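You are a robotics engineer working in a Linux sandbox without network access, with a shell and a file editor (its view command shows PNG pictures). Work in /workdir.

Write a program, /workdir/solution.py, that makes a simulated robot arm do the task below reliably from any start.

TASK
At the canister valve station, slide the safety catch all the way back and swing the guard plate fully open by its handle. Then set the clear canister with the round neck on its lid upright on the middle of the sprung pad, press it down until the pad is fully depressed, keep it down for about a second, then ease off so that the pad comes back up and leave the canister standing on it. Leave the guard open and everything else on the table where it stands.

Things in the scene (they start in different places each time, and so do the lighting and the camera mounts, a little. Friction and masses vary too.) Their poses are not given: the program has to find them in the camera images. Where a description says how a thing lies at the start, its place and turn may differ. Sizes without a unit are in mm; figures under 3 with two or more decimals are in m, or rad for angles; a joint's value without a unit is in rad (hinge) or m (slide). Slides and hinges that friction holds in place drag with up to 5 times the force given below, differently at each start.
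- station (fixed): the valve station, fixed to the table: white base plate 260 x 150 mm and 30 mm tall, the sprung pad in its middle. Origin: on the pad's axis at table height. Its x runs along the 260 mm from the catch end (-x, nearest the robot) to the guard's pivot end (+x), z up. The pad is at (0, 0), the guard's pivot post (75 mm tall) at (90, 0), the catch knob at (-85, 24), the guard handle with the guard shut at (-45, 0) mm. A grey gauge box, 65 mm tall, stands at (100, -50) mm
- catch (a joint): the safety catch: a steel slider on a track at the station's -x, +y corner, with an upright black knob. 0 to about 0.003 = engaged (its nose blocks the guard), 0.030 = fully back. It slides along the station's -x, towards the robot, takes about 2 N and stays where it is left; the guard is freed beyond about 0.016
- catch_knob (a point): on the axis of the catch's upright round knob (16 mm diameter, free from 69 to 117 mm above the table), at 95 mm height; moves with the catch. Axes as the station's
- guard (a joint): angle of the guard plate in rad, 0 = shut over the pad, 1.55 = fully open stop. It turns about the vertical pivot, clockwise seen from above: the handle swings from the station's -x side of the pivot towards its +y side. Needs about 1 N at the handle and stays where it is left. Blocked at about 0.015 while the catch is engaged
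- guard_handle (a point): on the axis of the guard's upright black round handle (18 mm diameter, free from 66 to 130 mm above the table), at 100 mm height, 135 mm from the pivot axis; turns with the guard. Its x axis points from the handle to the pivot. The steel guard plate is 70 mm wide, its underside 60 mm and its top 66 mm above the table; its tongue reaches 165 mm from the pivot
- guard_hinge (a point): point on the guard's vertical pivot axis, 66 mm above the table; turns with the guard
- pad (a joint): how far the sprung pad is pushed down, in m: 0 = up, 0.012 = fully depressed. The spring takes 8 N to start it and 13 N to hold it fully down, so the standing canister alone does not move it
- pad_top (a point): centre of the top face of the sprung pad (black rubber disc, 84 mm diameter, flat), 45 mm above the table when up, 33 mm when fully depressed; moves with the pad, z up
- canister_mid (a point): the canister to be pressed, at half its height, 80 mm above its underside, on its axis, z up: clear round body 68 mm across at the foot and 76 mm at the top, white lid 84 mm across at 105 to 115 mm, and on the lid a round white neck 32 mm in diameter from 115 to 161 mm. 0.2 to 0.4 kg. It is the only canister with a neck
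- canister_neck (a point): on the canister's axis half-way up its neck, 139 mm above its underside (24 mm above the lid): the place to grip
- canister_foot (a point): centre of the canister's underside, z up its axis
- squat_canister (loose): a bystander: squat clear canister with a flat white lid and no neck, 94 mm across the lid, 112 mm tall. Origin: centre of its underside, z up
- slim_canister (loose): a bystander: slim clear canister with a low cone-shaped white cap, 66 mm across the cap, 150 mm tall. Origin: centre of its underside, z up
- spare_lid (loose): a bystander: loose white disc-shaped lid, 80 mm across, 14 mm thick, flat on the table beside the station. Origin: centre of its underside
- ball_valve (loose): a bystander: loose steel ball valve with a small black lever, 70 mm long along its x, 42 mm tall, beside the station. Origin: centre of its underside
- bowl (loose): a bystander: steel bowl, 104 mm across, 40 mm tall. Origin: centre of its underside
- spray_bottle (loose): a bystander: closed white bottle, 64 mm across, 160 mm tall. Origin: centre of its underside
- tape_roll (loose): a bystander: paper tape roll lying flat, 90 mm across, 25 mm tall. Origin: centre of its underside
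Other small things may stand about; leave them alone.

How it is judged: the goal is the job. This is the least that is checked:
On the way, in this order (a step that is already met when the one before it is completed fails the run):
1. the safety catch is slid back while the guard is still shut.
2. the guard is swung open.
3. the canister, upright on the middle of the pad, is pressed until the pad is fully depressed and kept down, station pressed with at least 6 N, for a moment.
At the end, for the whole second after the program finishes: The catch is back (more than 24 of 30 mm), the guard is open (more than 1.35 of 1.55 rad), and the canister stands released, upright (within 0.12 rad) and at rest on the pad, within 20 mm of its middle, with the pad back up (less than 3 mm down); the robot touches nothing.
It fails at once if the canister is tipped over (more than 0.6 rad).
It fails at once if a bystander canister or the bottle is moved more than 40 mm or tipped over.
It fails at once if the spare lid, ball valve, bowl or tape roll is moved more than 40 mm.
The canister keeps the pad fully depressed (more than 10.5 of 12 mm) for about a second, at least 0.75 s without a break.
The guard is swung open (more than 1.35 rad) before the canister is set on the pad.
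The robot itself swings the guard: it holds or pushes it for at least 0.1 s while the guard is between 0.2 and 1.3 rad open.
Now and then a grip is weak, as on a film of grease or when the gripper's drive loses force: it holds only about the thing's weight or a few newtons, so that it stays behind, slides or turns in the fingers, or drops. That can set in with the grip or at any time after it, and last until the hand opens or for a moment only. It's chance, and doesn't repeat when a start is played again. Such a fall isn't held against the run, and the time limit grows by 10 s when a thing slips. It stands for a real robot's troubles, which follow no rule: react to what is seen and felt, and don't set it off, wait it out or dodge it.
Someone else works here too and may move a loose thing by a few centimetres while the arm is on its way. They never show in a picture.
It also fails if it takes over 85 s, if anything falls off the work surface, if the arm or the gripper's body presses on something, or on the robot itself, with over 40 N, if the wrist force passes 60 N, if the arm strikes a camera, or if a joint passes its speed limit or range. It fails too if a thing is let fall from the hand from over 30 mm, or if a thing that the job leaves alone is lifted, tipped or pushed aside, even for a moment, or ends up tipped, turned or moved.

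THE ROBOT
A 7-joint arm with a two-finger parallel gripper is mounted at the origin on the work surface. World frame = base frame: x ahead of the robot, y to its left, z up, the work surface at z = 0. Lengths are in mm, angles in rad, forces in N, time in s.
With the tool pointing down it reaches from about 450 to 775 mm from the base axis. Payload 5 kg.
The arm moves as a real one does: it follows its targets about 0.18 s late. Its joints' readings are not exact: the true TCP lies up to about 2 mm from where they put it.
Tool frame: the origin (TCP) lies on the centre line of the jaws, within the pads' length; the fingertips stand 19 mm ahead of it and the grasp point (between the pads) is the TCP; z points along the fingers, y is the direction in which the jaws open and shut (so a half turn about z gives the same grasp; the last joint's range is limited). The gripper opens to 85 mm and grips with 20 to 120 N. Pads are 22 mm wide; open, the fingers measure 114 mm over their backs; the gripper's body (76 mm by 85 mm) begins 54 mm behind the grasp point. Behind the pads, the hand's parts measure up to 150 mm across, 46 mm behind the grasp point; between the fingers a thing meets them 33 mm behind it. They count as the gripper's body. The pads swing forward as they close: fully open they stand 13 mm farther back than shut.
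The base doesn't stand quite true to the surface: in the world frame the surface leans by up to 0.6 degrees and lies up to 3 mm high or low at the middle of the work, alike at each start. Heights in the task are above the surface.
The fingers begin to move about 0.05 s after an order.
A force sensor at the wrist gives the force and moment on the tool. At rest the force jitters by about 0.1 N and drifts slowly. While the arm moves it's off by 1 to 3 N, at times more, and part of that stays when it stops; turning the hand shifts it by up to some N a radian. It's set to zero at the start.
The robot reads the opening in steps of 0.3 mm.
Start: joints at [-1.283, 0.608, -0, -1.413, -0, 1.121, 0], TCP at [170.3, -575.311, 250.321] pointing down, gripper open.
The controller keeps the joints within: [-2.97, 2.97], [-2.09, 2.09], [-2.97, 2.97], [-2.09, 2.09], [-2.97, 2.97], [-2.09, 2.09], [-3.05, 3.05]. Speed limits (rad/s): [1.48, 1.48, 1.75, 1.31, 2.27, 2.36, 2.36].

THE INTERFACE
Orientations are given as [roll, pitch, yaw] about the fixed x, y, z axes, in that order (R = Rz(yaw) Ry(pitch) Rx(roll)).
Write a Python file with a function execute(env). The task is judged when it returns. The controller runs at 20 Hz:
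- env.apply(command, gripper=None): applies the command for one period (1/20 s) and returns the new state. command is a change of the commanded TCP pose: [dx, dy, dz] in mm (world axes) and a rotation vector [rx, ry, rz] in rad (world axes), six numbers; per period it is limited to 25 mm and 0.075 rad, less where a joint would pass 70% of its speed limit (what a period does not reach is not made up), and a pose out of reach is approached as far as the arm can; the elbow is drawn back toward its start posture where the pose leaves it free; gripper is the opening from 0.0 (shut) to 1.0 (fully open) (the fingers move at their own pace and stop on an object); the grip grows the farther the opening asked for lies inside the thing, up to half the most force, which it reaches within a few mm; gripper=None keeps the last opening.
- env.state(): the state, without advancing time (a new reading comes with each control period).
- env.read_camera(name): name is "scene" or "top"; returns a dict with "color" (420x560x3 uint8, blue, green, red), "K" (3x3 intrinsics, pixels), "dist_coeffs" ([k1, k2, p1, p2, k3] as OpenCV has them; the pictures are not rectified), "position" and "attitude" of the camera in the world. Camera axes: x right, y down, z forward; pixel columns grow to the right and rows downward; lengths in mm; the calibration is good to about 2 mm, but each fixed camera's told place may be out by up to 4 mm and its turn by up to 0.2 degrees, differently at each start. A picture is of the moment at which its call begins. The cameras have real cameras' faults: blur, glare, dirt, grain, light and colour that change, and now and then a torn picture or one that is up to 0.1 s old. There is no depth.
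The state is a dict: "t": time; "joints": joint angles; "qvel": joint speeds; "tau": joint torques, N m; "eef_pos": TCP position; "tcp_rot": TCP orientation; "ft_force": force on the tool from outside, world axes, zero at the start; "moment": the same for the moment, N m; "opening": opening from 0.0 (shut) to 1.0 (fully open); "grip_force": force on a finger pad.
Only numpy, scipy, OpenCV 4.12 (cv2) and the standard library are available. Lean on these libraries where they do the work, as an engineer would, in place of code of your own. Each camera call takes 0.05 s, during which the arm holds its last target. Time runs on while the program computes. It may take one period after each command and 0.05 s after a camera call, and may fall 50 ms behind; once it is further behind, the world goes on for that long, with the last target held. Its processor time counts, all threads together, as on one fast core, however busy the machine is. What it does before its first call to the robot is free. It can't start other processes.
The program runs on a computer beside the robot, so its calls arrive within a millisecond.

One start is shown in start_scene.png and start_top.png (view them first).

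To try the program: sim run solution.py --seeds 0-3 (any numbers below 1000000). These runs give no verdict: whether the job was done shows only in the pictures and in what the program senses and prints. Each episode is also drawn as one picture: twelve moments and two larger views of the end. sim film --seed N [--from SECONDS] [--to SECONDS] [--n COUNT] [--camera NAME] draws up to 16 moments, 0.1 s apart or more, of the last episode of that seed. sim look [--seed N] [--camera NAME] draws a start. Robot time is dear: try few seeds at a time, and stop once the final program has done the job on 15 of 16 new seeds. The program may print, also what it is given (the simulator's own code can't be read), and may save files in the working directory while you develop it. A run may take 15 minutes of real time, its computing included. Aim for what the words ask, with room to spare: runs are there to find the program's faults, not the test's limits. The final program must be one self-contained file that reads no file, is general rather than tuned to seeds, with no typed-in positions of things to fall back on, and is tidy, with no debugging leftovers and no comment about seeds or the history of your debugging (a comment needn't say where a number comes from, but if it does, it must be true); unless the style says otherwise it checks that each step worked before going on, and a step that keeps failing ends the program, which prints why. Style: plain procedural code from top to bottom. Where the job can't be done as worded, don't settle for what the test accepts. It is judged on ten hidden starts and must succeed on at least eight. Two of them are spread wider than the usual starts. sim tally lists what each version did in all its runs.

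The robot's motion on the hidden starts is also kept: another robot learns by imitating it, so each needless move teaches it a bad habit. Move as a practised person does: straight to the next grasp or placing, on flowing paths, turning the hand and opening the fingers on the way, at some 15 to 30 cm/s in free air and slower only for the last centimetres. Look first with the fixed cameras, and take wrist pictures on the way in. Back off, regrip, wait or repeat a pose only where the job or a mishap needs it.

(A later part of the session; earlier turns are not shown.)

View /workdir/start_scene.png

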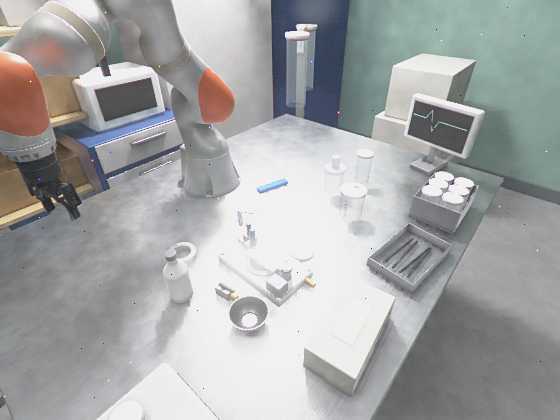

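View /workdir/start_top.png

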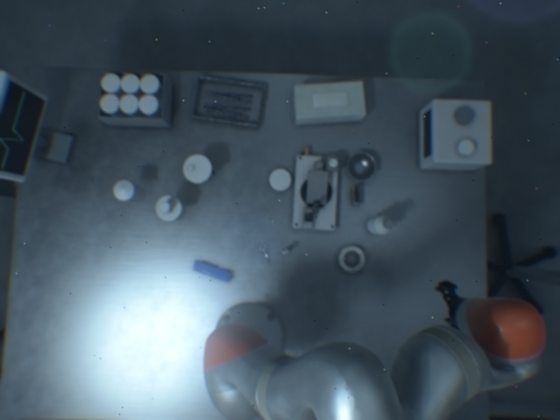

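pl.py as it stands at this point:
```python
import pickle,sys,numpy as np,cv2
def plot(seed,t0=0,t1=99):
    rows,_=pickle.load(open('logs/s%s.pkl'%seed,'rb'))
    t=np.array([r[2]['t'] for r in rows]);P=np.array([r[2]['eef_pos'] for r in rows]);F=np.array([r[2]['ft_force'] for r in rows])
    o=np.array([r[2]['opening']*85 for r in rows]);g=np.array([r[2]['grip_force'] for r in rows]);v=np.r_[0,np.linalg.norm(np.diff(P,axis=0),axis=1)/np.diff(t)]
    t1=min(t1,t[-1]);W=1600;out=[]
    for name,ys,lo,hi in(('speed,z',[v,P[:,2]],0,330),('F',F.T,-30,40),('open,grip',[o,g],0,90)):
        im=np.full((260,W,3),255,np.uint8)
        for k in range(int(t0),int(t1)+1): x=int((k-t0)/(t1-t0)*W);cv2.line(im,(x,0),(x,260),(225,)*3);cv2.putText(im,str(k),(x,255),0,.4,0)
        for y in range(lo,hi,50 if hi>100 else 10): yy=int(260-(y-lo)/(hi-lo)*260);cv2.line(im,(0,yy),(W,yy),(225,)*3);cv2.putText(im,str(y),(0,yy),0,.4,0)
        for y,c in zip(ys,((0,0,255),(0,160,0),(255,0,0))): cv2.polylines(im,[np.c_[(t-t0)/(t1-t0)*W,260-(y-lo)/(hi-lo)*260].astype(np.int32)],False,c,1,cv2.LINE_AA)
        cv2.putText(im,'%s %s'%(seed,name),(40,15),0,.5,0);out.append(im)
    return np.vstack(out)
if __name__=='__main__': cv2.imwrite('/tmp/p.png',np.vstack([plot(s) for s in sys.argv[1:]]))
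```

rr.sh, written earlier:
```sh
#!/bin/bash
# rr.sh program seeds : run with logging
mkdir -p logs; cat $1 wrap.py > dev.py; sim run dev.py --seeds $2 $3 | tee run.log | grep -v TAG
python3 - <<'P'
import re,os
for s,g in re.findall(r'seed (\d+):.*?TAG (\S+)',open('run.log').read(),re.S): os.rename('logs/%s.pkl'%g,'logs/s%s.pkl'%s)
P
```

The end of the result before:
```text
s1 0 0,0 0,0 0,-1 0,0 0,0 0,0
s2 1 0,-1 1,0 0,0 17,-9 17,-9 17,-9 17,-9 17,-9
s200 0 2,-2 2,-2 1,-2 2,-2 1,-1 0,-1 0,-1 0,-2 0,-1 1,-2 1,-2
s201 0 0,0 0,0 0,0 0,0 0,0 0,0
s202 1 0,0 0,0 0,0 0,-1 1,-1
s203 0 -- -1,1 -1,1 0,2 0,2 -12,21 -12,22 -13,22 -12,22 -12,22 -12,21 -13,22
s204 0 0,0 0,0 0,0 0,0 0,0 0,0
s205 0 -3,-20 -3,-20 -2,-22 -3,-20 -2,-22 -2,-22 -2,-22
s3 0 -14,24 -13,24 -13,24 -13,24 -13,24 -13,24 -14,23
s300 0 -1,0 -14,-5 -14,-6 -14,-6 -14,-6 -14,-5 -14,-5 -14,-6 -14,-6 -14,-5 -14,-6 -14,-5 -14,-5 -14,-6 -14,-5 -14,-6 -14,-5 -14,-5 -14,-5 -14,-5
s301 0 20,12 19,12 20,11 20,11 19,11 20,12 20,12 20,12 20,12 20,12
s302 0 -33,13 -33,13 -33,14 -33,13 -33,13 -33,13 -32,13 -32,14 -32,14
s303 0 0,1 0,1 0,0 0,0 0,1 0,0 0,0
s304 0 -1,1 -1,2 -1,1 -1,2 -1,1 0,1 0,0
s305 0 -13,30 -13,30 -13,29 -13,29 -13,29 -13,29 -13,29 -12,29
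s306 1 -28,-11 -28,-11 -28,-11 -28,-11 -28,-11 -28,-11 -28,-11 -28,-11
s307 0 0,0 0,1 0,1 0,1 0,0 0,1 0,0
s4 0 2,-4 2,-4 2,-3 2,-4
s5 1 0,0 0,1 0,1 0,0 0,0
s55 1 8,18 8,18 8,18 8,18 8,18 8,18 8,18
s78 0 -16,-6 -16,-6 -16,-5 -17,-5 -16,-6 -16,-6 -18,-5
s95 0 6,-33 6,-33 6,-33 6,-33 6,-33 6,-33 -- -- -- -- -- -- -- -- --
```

```bash
cd /workdir; md5sum solution.py; ./rr.sh solution.py 400-407 | grep -v 'drawn\|printed:$'; python3 ev.py $(seq 400 407); python3 pl.py 400 401
```

View /tmp/e.png

View /tmp/p.png

```text
d5002caefeaa587f4f846e76ad843c3f  solution.py
seed 400: ran (22.94 s, 0.44 s of it while the program computed)
  peaks (forces smoothed over 0.04 s; joint_speed as a share of its limit): {'wrist_N': 24.27, 'joint_speed': 0.55}
seed 401: ran (22.88 s, 0.48 s of it while the program computed)
  peaks (forces smoothed over 0.04 s; joint_speed as a share of its limit): {'wrist_N': 21.76, 'joint_speed': 0.55}; upsets: ['canister was moved 19 mm at 12.3 s']
seed 402: ran (25.96 s, 0.46 s of it while the program computed)
  peaks (forces smoothed over 0.04 s; joint_speed as a share of its limit): {'wrist_N': 24.58, 'joint_speed': 0.53}; upsets: ['canister was moved 20 mm at 13.5 s']
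seed 403: ran (23.8 s, 0.45 s of it while the program computed)
  peaks (forces smoothed over 0.04 s; joint_speed as a share of its limit): {'wrist_N': 22.0, 'joint_speed': 0.55}; upsets: ['canister was moved 28 mm at 12.8 s']
seed 404: ran (24.64 s, 0.44 s of it while the program computed)
  peaks (forces smoothed over 0.04 s; joint_speed as a share of its limit): {'wrist_N': 19.45, 'joint_speed': 0.54}; upsets: ['canister was moved 27 mm at 13.1 s']
seed 405: ran (25.32 s, 0.47 s of it while the program computed)
  peaks (forces smoothed over 0.04 s; joint_speed as a share of its limit): {'wrist_N': 22.94, 'joint_speed': 0.55}
seed 406: ran (24.07 s, 0.47 s of it while the program computed)
  peaks (forces smoothed over 0.04 s; joint_speed as a share of its limit): {'wrist_N': 20.38, 'joint_speed': 0.54}
seed 407: ran (23.27 s, 0.47 s of it while the program computed)
  peaks (forces smoothed over 0.04 s; joint_speed as a share of its limit): {'wrist_N': 26.95, 'joint_speed': 0.53}
8 run
400 guard 1.56 catch 32 off 2.7(1.1) {'squat': '2.6(1.6)', 'slim': '0.3(1.6)'} hard 1.00 down 1.35 T 21.3 sag []
401 guard 1.55 catch 30 off 3.0(1.0) {'squat': '0.7(1.6)', 'slim': '0.0(1.5)'} hard 1.00 down 1.35 T 21.2 sag []
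402 guard 1.56 catch 30 off 7.9(0.7) {'squat': '30.5(0.3)', 'slim': '0.0(0.8)'} hard 1.00 down 1.40 T 24.3 sag []
403 guard 1.56 catch 30 off 1.9(1.2) {'squat': '0.3(1.5)', 'slim': '1.1(1.5)'} hard 1.00 down 1.35 T 22.1 sag []
404 guard 1.55 catch 31 off 1.2(0.8) {'squat': '1.5(1.0)', 'slim': '0.7(1.0)'} hard 1.00 down 1.40 T 23.0 sag []
405 guard 1.57 catch 30 off 1.7(0.8) {'squat': '4.1(1.4)', 'slim': '2.2(1.3)'} hard 1.00 down 1.40 T 23.7 sag []
406 guard 1.56 catch 31 off 5.3(0.6) {'squat': '0.3(1.5)', 'slim': '0.0(1.6)'} hard 1.00 down 1.40 T 22.4 sag []
407 guard 1.56 catch 30 off 2.1(0.9) {'squat': '0.3(1.5)', 'slim': '1.1(0.6)'} hard 1.05 down 1.40 T 21.6 sag []
```

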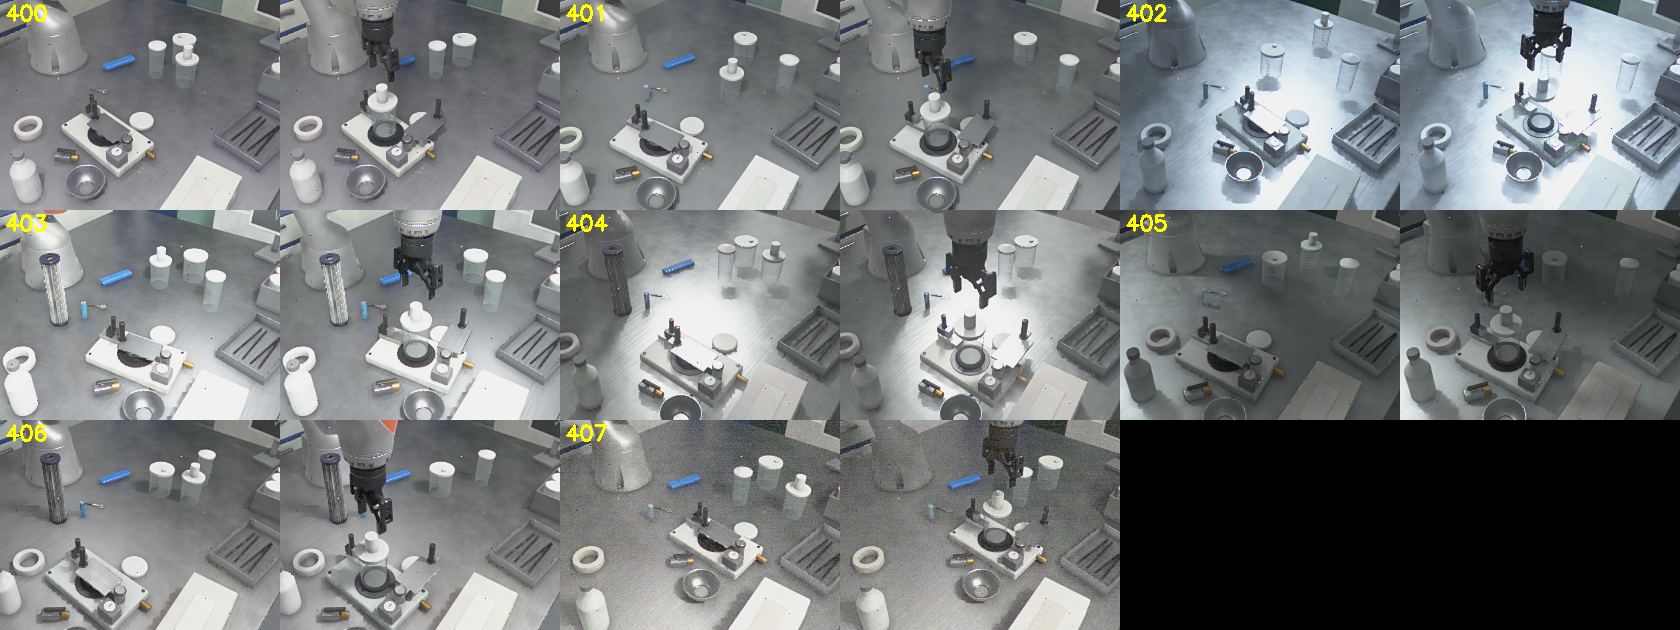

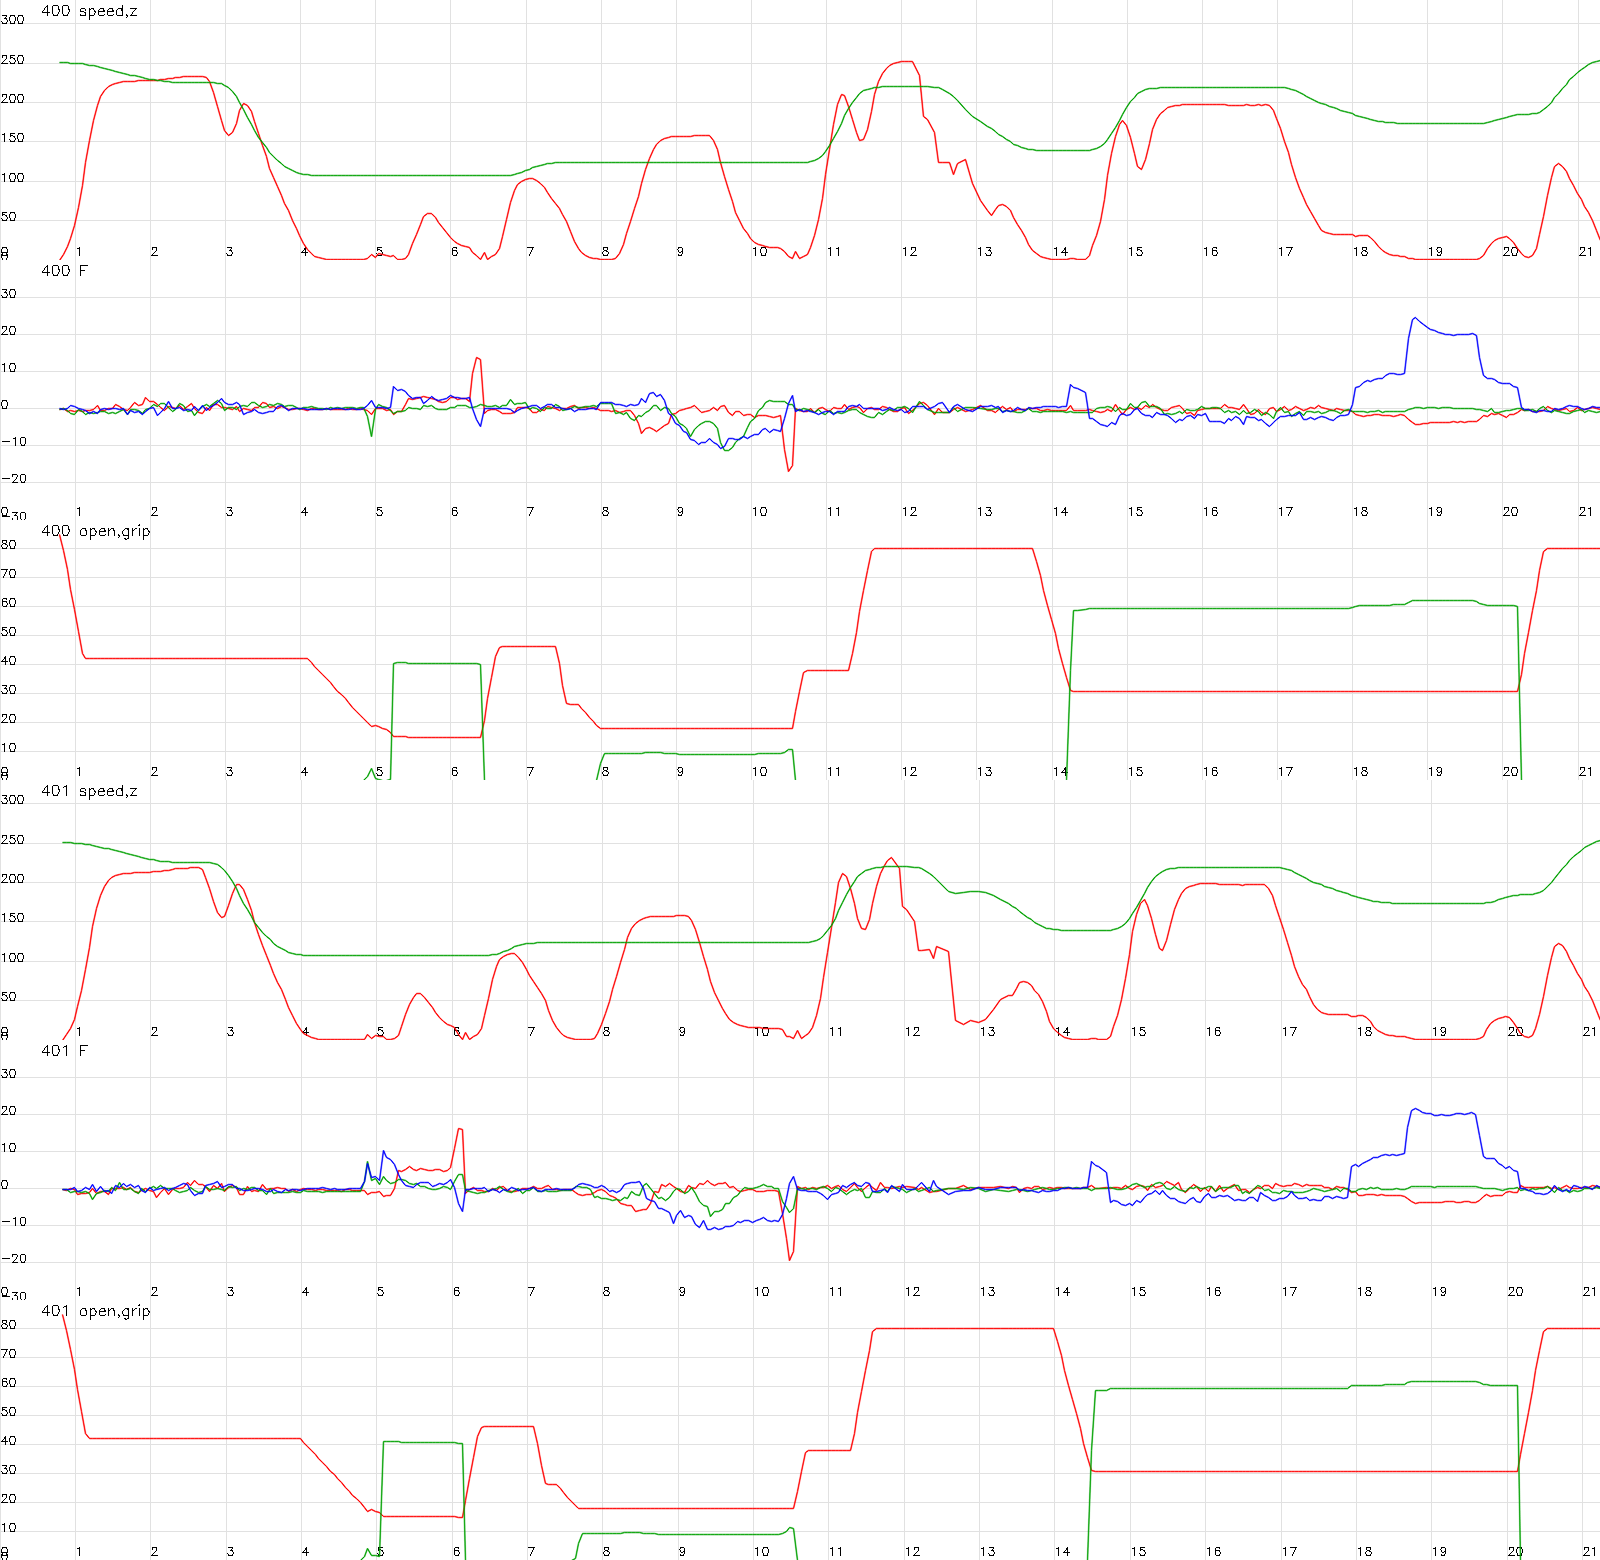

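```bash
cd /workdir; ./rr.sh solution.py 408-415 | grep -v 'drawn\|printed:$'; python3 ev.py $(seq 408 415); python3 - <<'E'
import pickle,numpy as np,solution as S
class Env:
    def __init__(s,shots): s.q=list(shots)
    def read_camera(s,n): return s.q.pop(0)[2]
for seed in range(400,416):
    rows,shots=pickle.load(open('logs/s%d.pkl'%seed,'rb'));sc=S.survey(Env(shots))
    P=np.array([r[2]['eef_pos'] for r in rows]);o=np.array([r[2]['opening']*85 for r in rows]);g=np.array([r[2]['grip_force'] for r in rows]);F=np.array([r[2]['ft_force'] for r in rows])
    held=(abs(o-31)<2)&(g>3);out=[]
    for k,top in(('squat',112),('slim',150)):
        d=np.linalg.norm(P[:,:2]-sc['canisters'][k]['place'],axis=1)-S.LIDS[k][0]
        out.append('%s carry %.0f hand %.0f'%(k,np.maximum(d-42,P[:,2]-139-top)[held].min(),np.maximum(d-(o/2+15),P[:,2]-19-top).min()))
    free=(g<.1);print(seed,*out,'free-air |F| %.1f'%np.linalg.norm(F[free],axis=1).max(),'grips',int((np.diff((g>3).astype(int))>0).sum()))
E
```

View /tmp/e.png

```text
seed 408: ran (22.6 s, 0.5 s of it while the program computed)
  peaks (forces smoothed over 0.04 s; joint_speed as a share of its limit): {'wrist_N': 26.45, 'joint_speed': 0.52}; upsets: ['canister was moved 26 mm at 4.1 s']
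seed 409: ran (26.43 s, 0.48 s of it while the program computed)
  peaks (forces smoothed over 0.04 s; joint_speed as a share of its limit): {'wrist_N': 21.94, 'joint_speed': 0.56}
seed 410: ran (24.62 s, 0.47 s of it while the program computed)
  peaks (forces smoothed over 0.04 s; joint_speed as a share of its limit): {'wrist_N': 21.88, 'joint_speed': 0.53}
seed 411: ran (26.22 s, 0.47 s of it while the program computed)
  peaks (forces smoothed over 0.04 s; joint_speed as a share of its limit): {'wrist_N': 22.42, 'joint_speed': 0.52}; upsets: ['canister was moved 29 mm at 14.1 s']
seed 412: ran (24.44 s, 0.54 s of it while the program computed)
  peaks (forces smoothed over 0.04 s; joint_speed as a share of its limit): {'wrist_N': 29.79, 'joint_speed': 0.51}
seed 413: ran (24.06 s, 0.46 s of it while the program computed)
  peaks (forces smoothed over 0.04 s; joint_speed as a share of its limit): {'wrist_N': 22.49, 'joint_speed': 0.52}; upsets: ['canister was moved 29 mm at 12.9 s']
seed 414: ran (22.65 s, 0.5 s of it while the program computed)
  peaks (forces smoothed over 0.04 s; joint_speed as a share of its limit): {'wrist_N': 25.57, 'joint_speed': 0.57}
seed 415: ran (22.82 s, 0.47 s of it while the program computed)
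  peaks (forces smoothed over 0.04 s; joint_speed as a share of its limit): {'wrist_N': 25.43, 'joint_speed': 0.55}
8 run
408 guard 1.55 catch 32 off 4.7(0.8) {'squat': '1.1(0.9)', 'slim': '0.5(1.5)'} hard 1.00 down 1.35 T 20.9 sag []
409 guard 1.56 catch 31 off 1.2(0.6) {'squat': '0.5(1.1)', 'slim': '0.0(0.9)'} hard 1.00 down 1.40 T 24.8 sag []
410 guard 1.57 catch 30 off 2.4(0.9) {'squat': '1.8(1.1)', 'slim': '40.3(0.3)'} hard 1.00 down 1.35 T 23.0 sag []
411 guard 1.57 catch 30 off 4.5(0.6) {'squat': '3.2(0.9)', 'slim': '0.0(1.5)'} hard 1.00 down 1.40 T 24.6 sag []
412 guard 1.56 catch 30 off 1.5(0.8) {'squat': '2.8(0.9)', 'slim': '2.0(1.4)'} hard 1.00 down 1.40 T 22.8 sag []
413 guard 1.56 catch 30 off 3.8(1.1) {'squat': '0.5(1.5)', 'slim': '0.3(1.2)'} hard 1.00 down 1.40 T 22.4 sag []
414 guard 1.56 catch 30 off 1.5(1.0) {'squat': '0.7(1.3)', 'slim': '0.0(1.0)'} hard 1.00 down 1.40 T 21.0 sag []
415 guard 1.55 catch 30 off 4.3(0.8) {'squat': '0.3(1.4)', 'slim': '0.9(1.5)'} hard 1.05 down 1.40 T 21.2 sag []
400 squat carry 64 hand 51 slim carry 32 hand 25 free-air |F| 3.1 grips 4
401 squat carry 193 hand 167 slim carry 137 hand 121 free-air |F| 3.2 grips 4
402 squat carry 28 hand 88 slim carry 83 hand 51 free-air |F| 3.0 grips 3
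403 squat carry 30 hand 17 slim carry 116 hand 51 free-air |F| 3.4 grips 3
404 squat carry 74 hand 58 slim carry 77 hand 74 free-air |F| 3.3 grips 4
405 squat carry 28 hand 72 slim carry 58 hand 61 free-air |F| 3.5 grips 4
406 squat carry 29 hand 21 slim carry 63 hand 50 free-air |F| 2.8 grips 3
407 squat carry 112 hand 99 slim carry 38 hand 61 free-air |F| 4.1 grips 4
408 squat carry 64 hand 51 slim carry 152 hand 139 free-air |F| 3.1 grips 3
409 squat carry 33 hand 83 slim carry 31 hand 51 free-air |F| 3.1 grips 3
410 squat carry 89 hand 76 slim carry 68 hand 95 free-air |F| 2.7 grips 4
411 squat carry 33 hand 30 slim carry 54 hand 15 free-air |F| 3.3 grips 4
412 squat carry 21 hand 21 slim carry 43 hand 34 free-air |F| 3.3 grips 3
413 squat carry 27 hand 14 slim carry 24 hand 50 free-air |F| 4.1 grips 3
414 squat carry 160 hand 147 slim carry 120 hand 80 free-air |F| 3.1 grips 3
415 squat carry 170 hand 163 slim carry 37 hand 50 free-air |F| 3.9 grips 3
```

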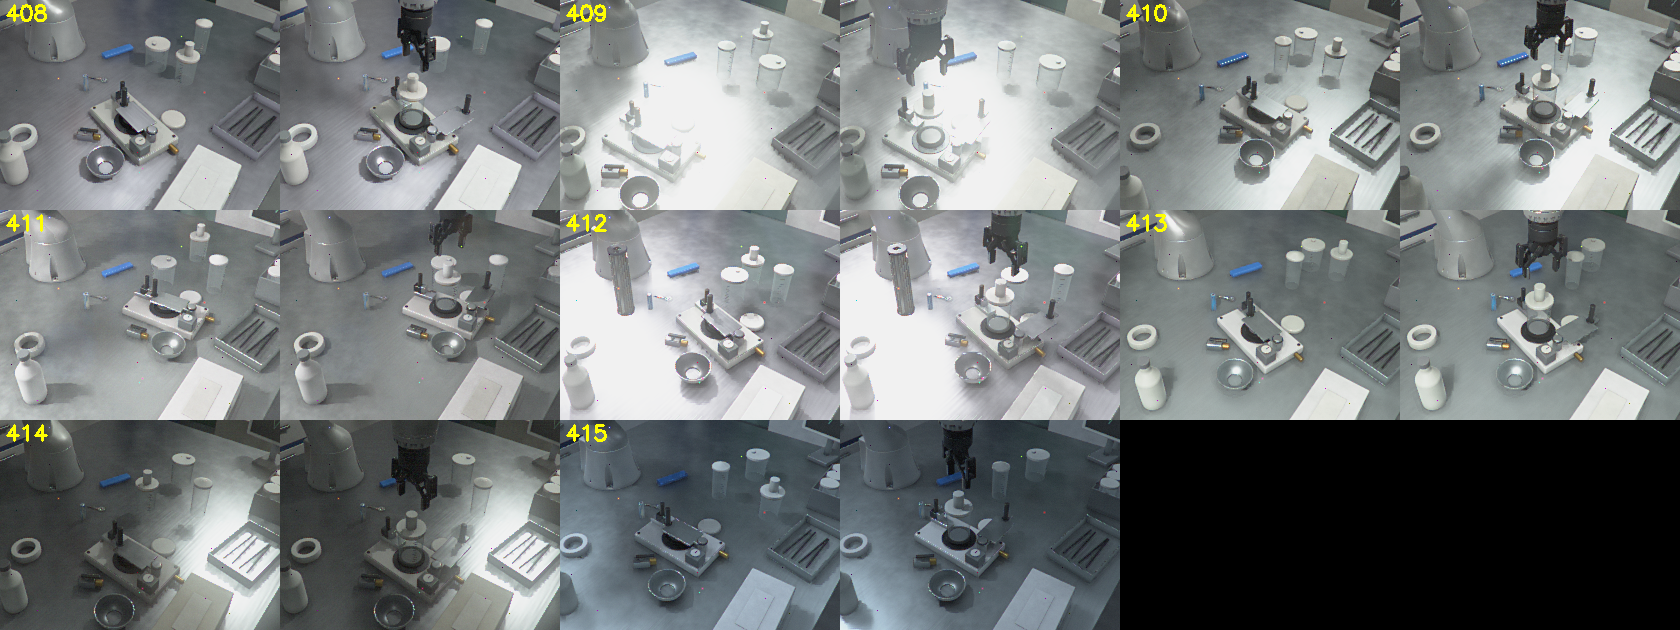

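```bash
cd /workdir; md5sum solution.py; grep -n 'print\|open(\|seed' solution.py; sim run solution.py --seeds 90; sim tally | tail -22; cp $(ls -t pics/film_*_90.png | head -1) /tmp/last.png
```

View /tmp/last.png

```text
d5002caefeaa587f4f846e76ad843c3f  solution.py
921:        print("Stopped:", reason)
seed 90: ran (29.37 s, 0.47 s of it while the program computed)
  peaks (forces smoothed over 0.04 s; joint_speed as a share of its limit): {'wrist_N': 23.84, 'joint_speed': 0.6}; upsets: ['canister was moved 30 mm at 3.9 s']
seed 90 drawn, picture: /workdir/pics/film_167_90.png
1 run
versions 1-4: 121 runs
version 5, dev.py: 2 runs, on seeds 1-2; peak wrist force 30 N, highest fall 0 mm, largest shift of a thing to be left alone 0 mm
version 6, dev.py: 4 runs, on seeds 2-5; peak wrist force 21 N, highest fall 0 mm, largest shift of a thing to be left alone 0 mm
version 7, dev.py: 4 runs, on seeds 3,55,78,95; peak wrist force 25 N, highest fall 0 mm, largest shift of a thing to be left alone 0 mm
version 8, dev.py: 6 runs, on seeds 200-205; peak wrist force 27 N, highest fall 0 mm, largest shift of a thing to be left alone 0 mm
version 9, dev.py: 1 runs, on seeds 200; peak wrist force 22 N, highest fall 39 mm, largest shift of a thing to be left alone 0 mm
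version 10, dev.py: 1 runs, on seeds 201; peak wrist force 17 N, highest fall 64 mm, largest shift of a thing to be left alone 18 mm
version 11, dev.py: 1 runs, on seeds 205; peak wrist force 27 N, highest fall 0 mm, largest shift of a thing to be left alone 0 mm
version 12, dev.py: 1 runs, on seeds 203; peak wrist force 20 N, highest fall 0 mm, largest shift of a thing to be left alone 0 mm
version 13, dev.py: 1 runs, on seeds 200; peak wrist force 22 N, highest fall 0 mm, largest shift of a thing to be left alone 0 mm
version 14, dev.py: 8 runs, on seeds 300-307; peak wrist force 24 N, highest fall 0 mm, largest shift of a thing to be left alone 0 mm
version 15, dev.py: 16 runs, on seeds 400-415; peak wrist force 30 N, highest fall 0 mm, largest shift of a thing to be left alone 0 mm
version 16, solution.py as it stands: 1 runs, on seeds 90; peak wrist force 24 N, highest fall 0 mm, largest shift of a thing to be left alone 0 mm
```

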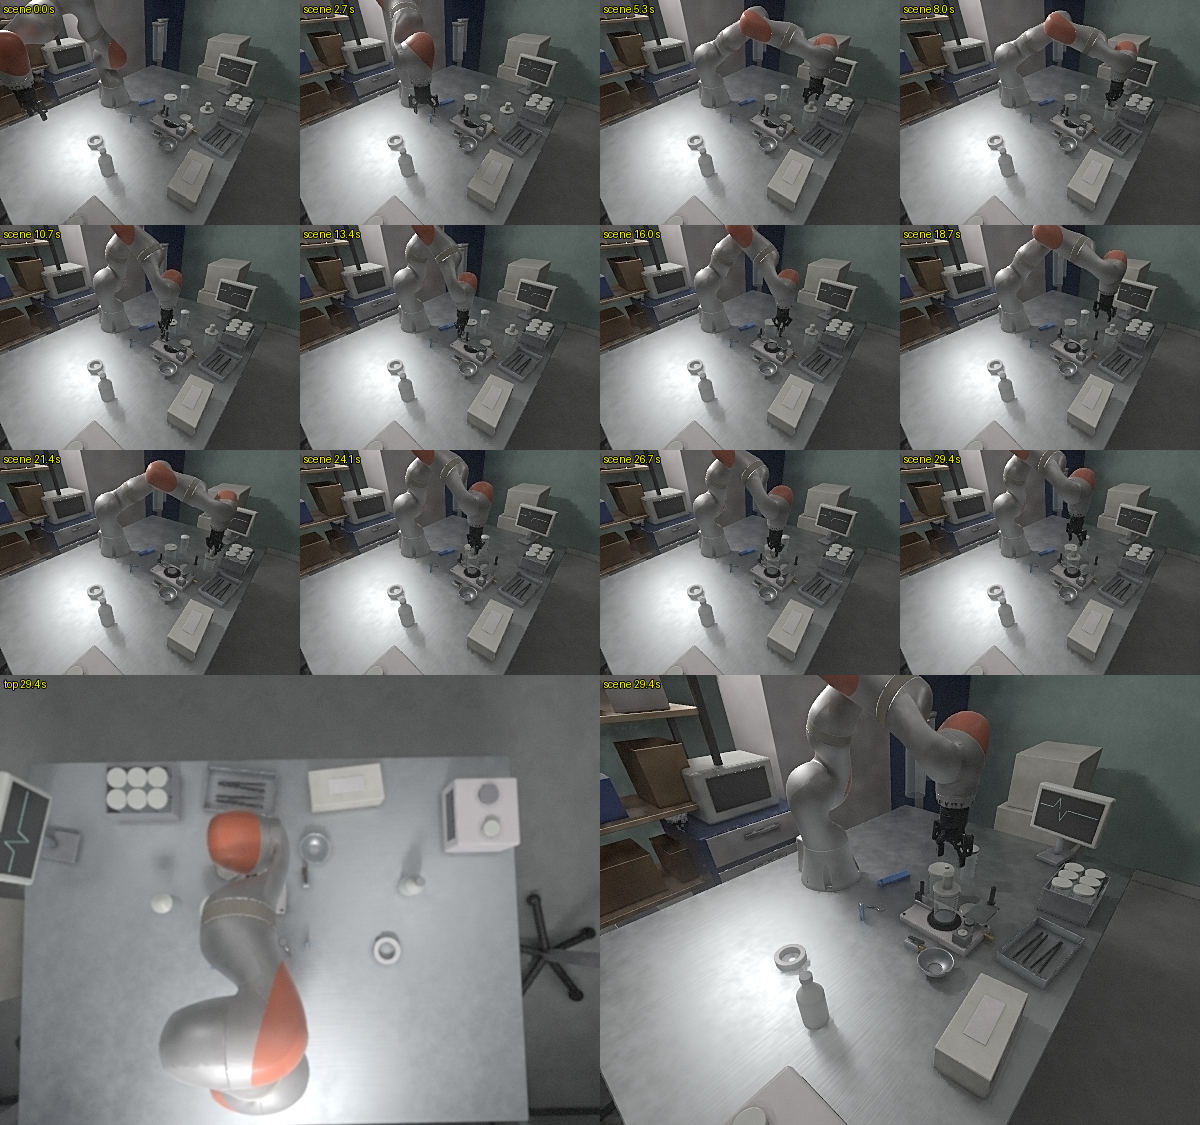

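```bash
cd /workdir; python3 - <<'E'
import ast,re,collections
s=open('solution.py').read();t=ast.parse(s)
names=[n.name for n in t.body if isinstance(n,(ast.FunctionDef,ast.ClassDef))]+[x.id for n in t.body if isinstance(n,ast.Assign) for x in ast.walk(n.targets[0]) if isinstance(x,ast.Name)]
print(len(s.splitlines()),'dups',[k for k,v in collections.Counter(names).items() if v>1],'unused',[n for n in names if len(re.findall(r'\b%s\b'%n,s))<2],max(map(len,s.splitlines())))
E
rm -f dev.py f.py p1.py; ls
```

```text
921 dups [] unused ['execute'] 116
cap.log
cap.py
data
dump.py
ev.py
fault.py
geo.py
logs
pics
pl.py
pp.py
rr.sh
rt.py
run.log
solution.py
start_scene.png
start_top.png
tv.log
tv.py
vis.py
wrap.py
```

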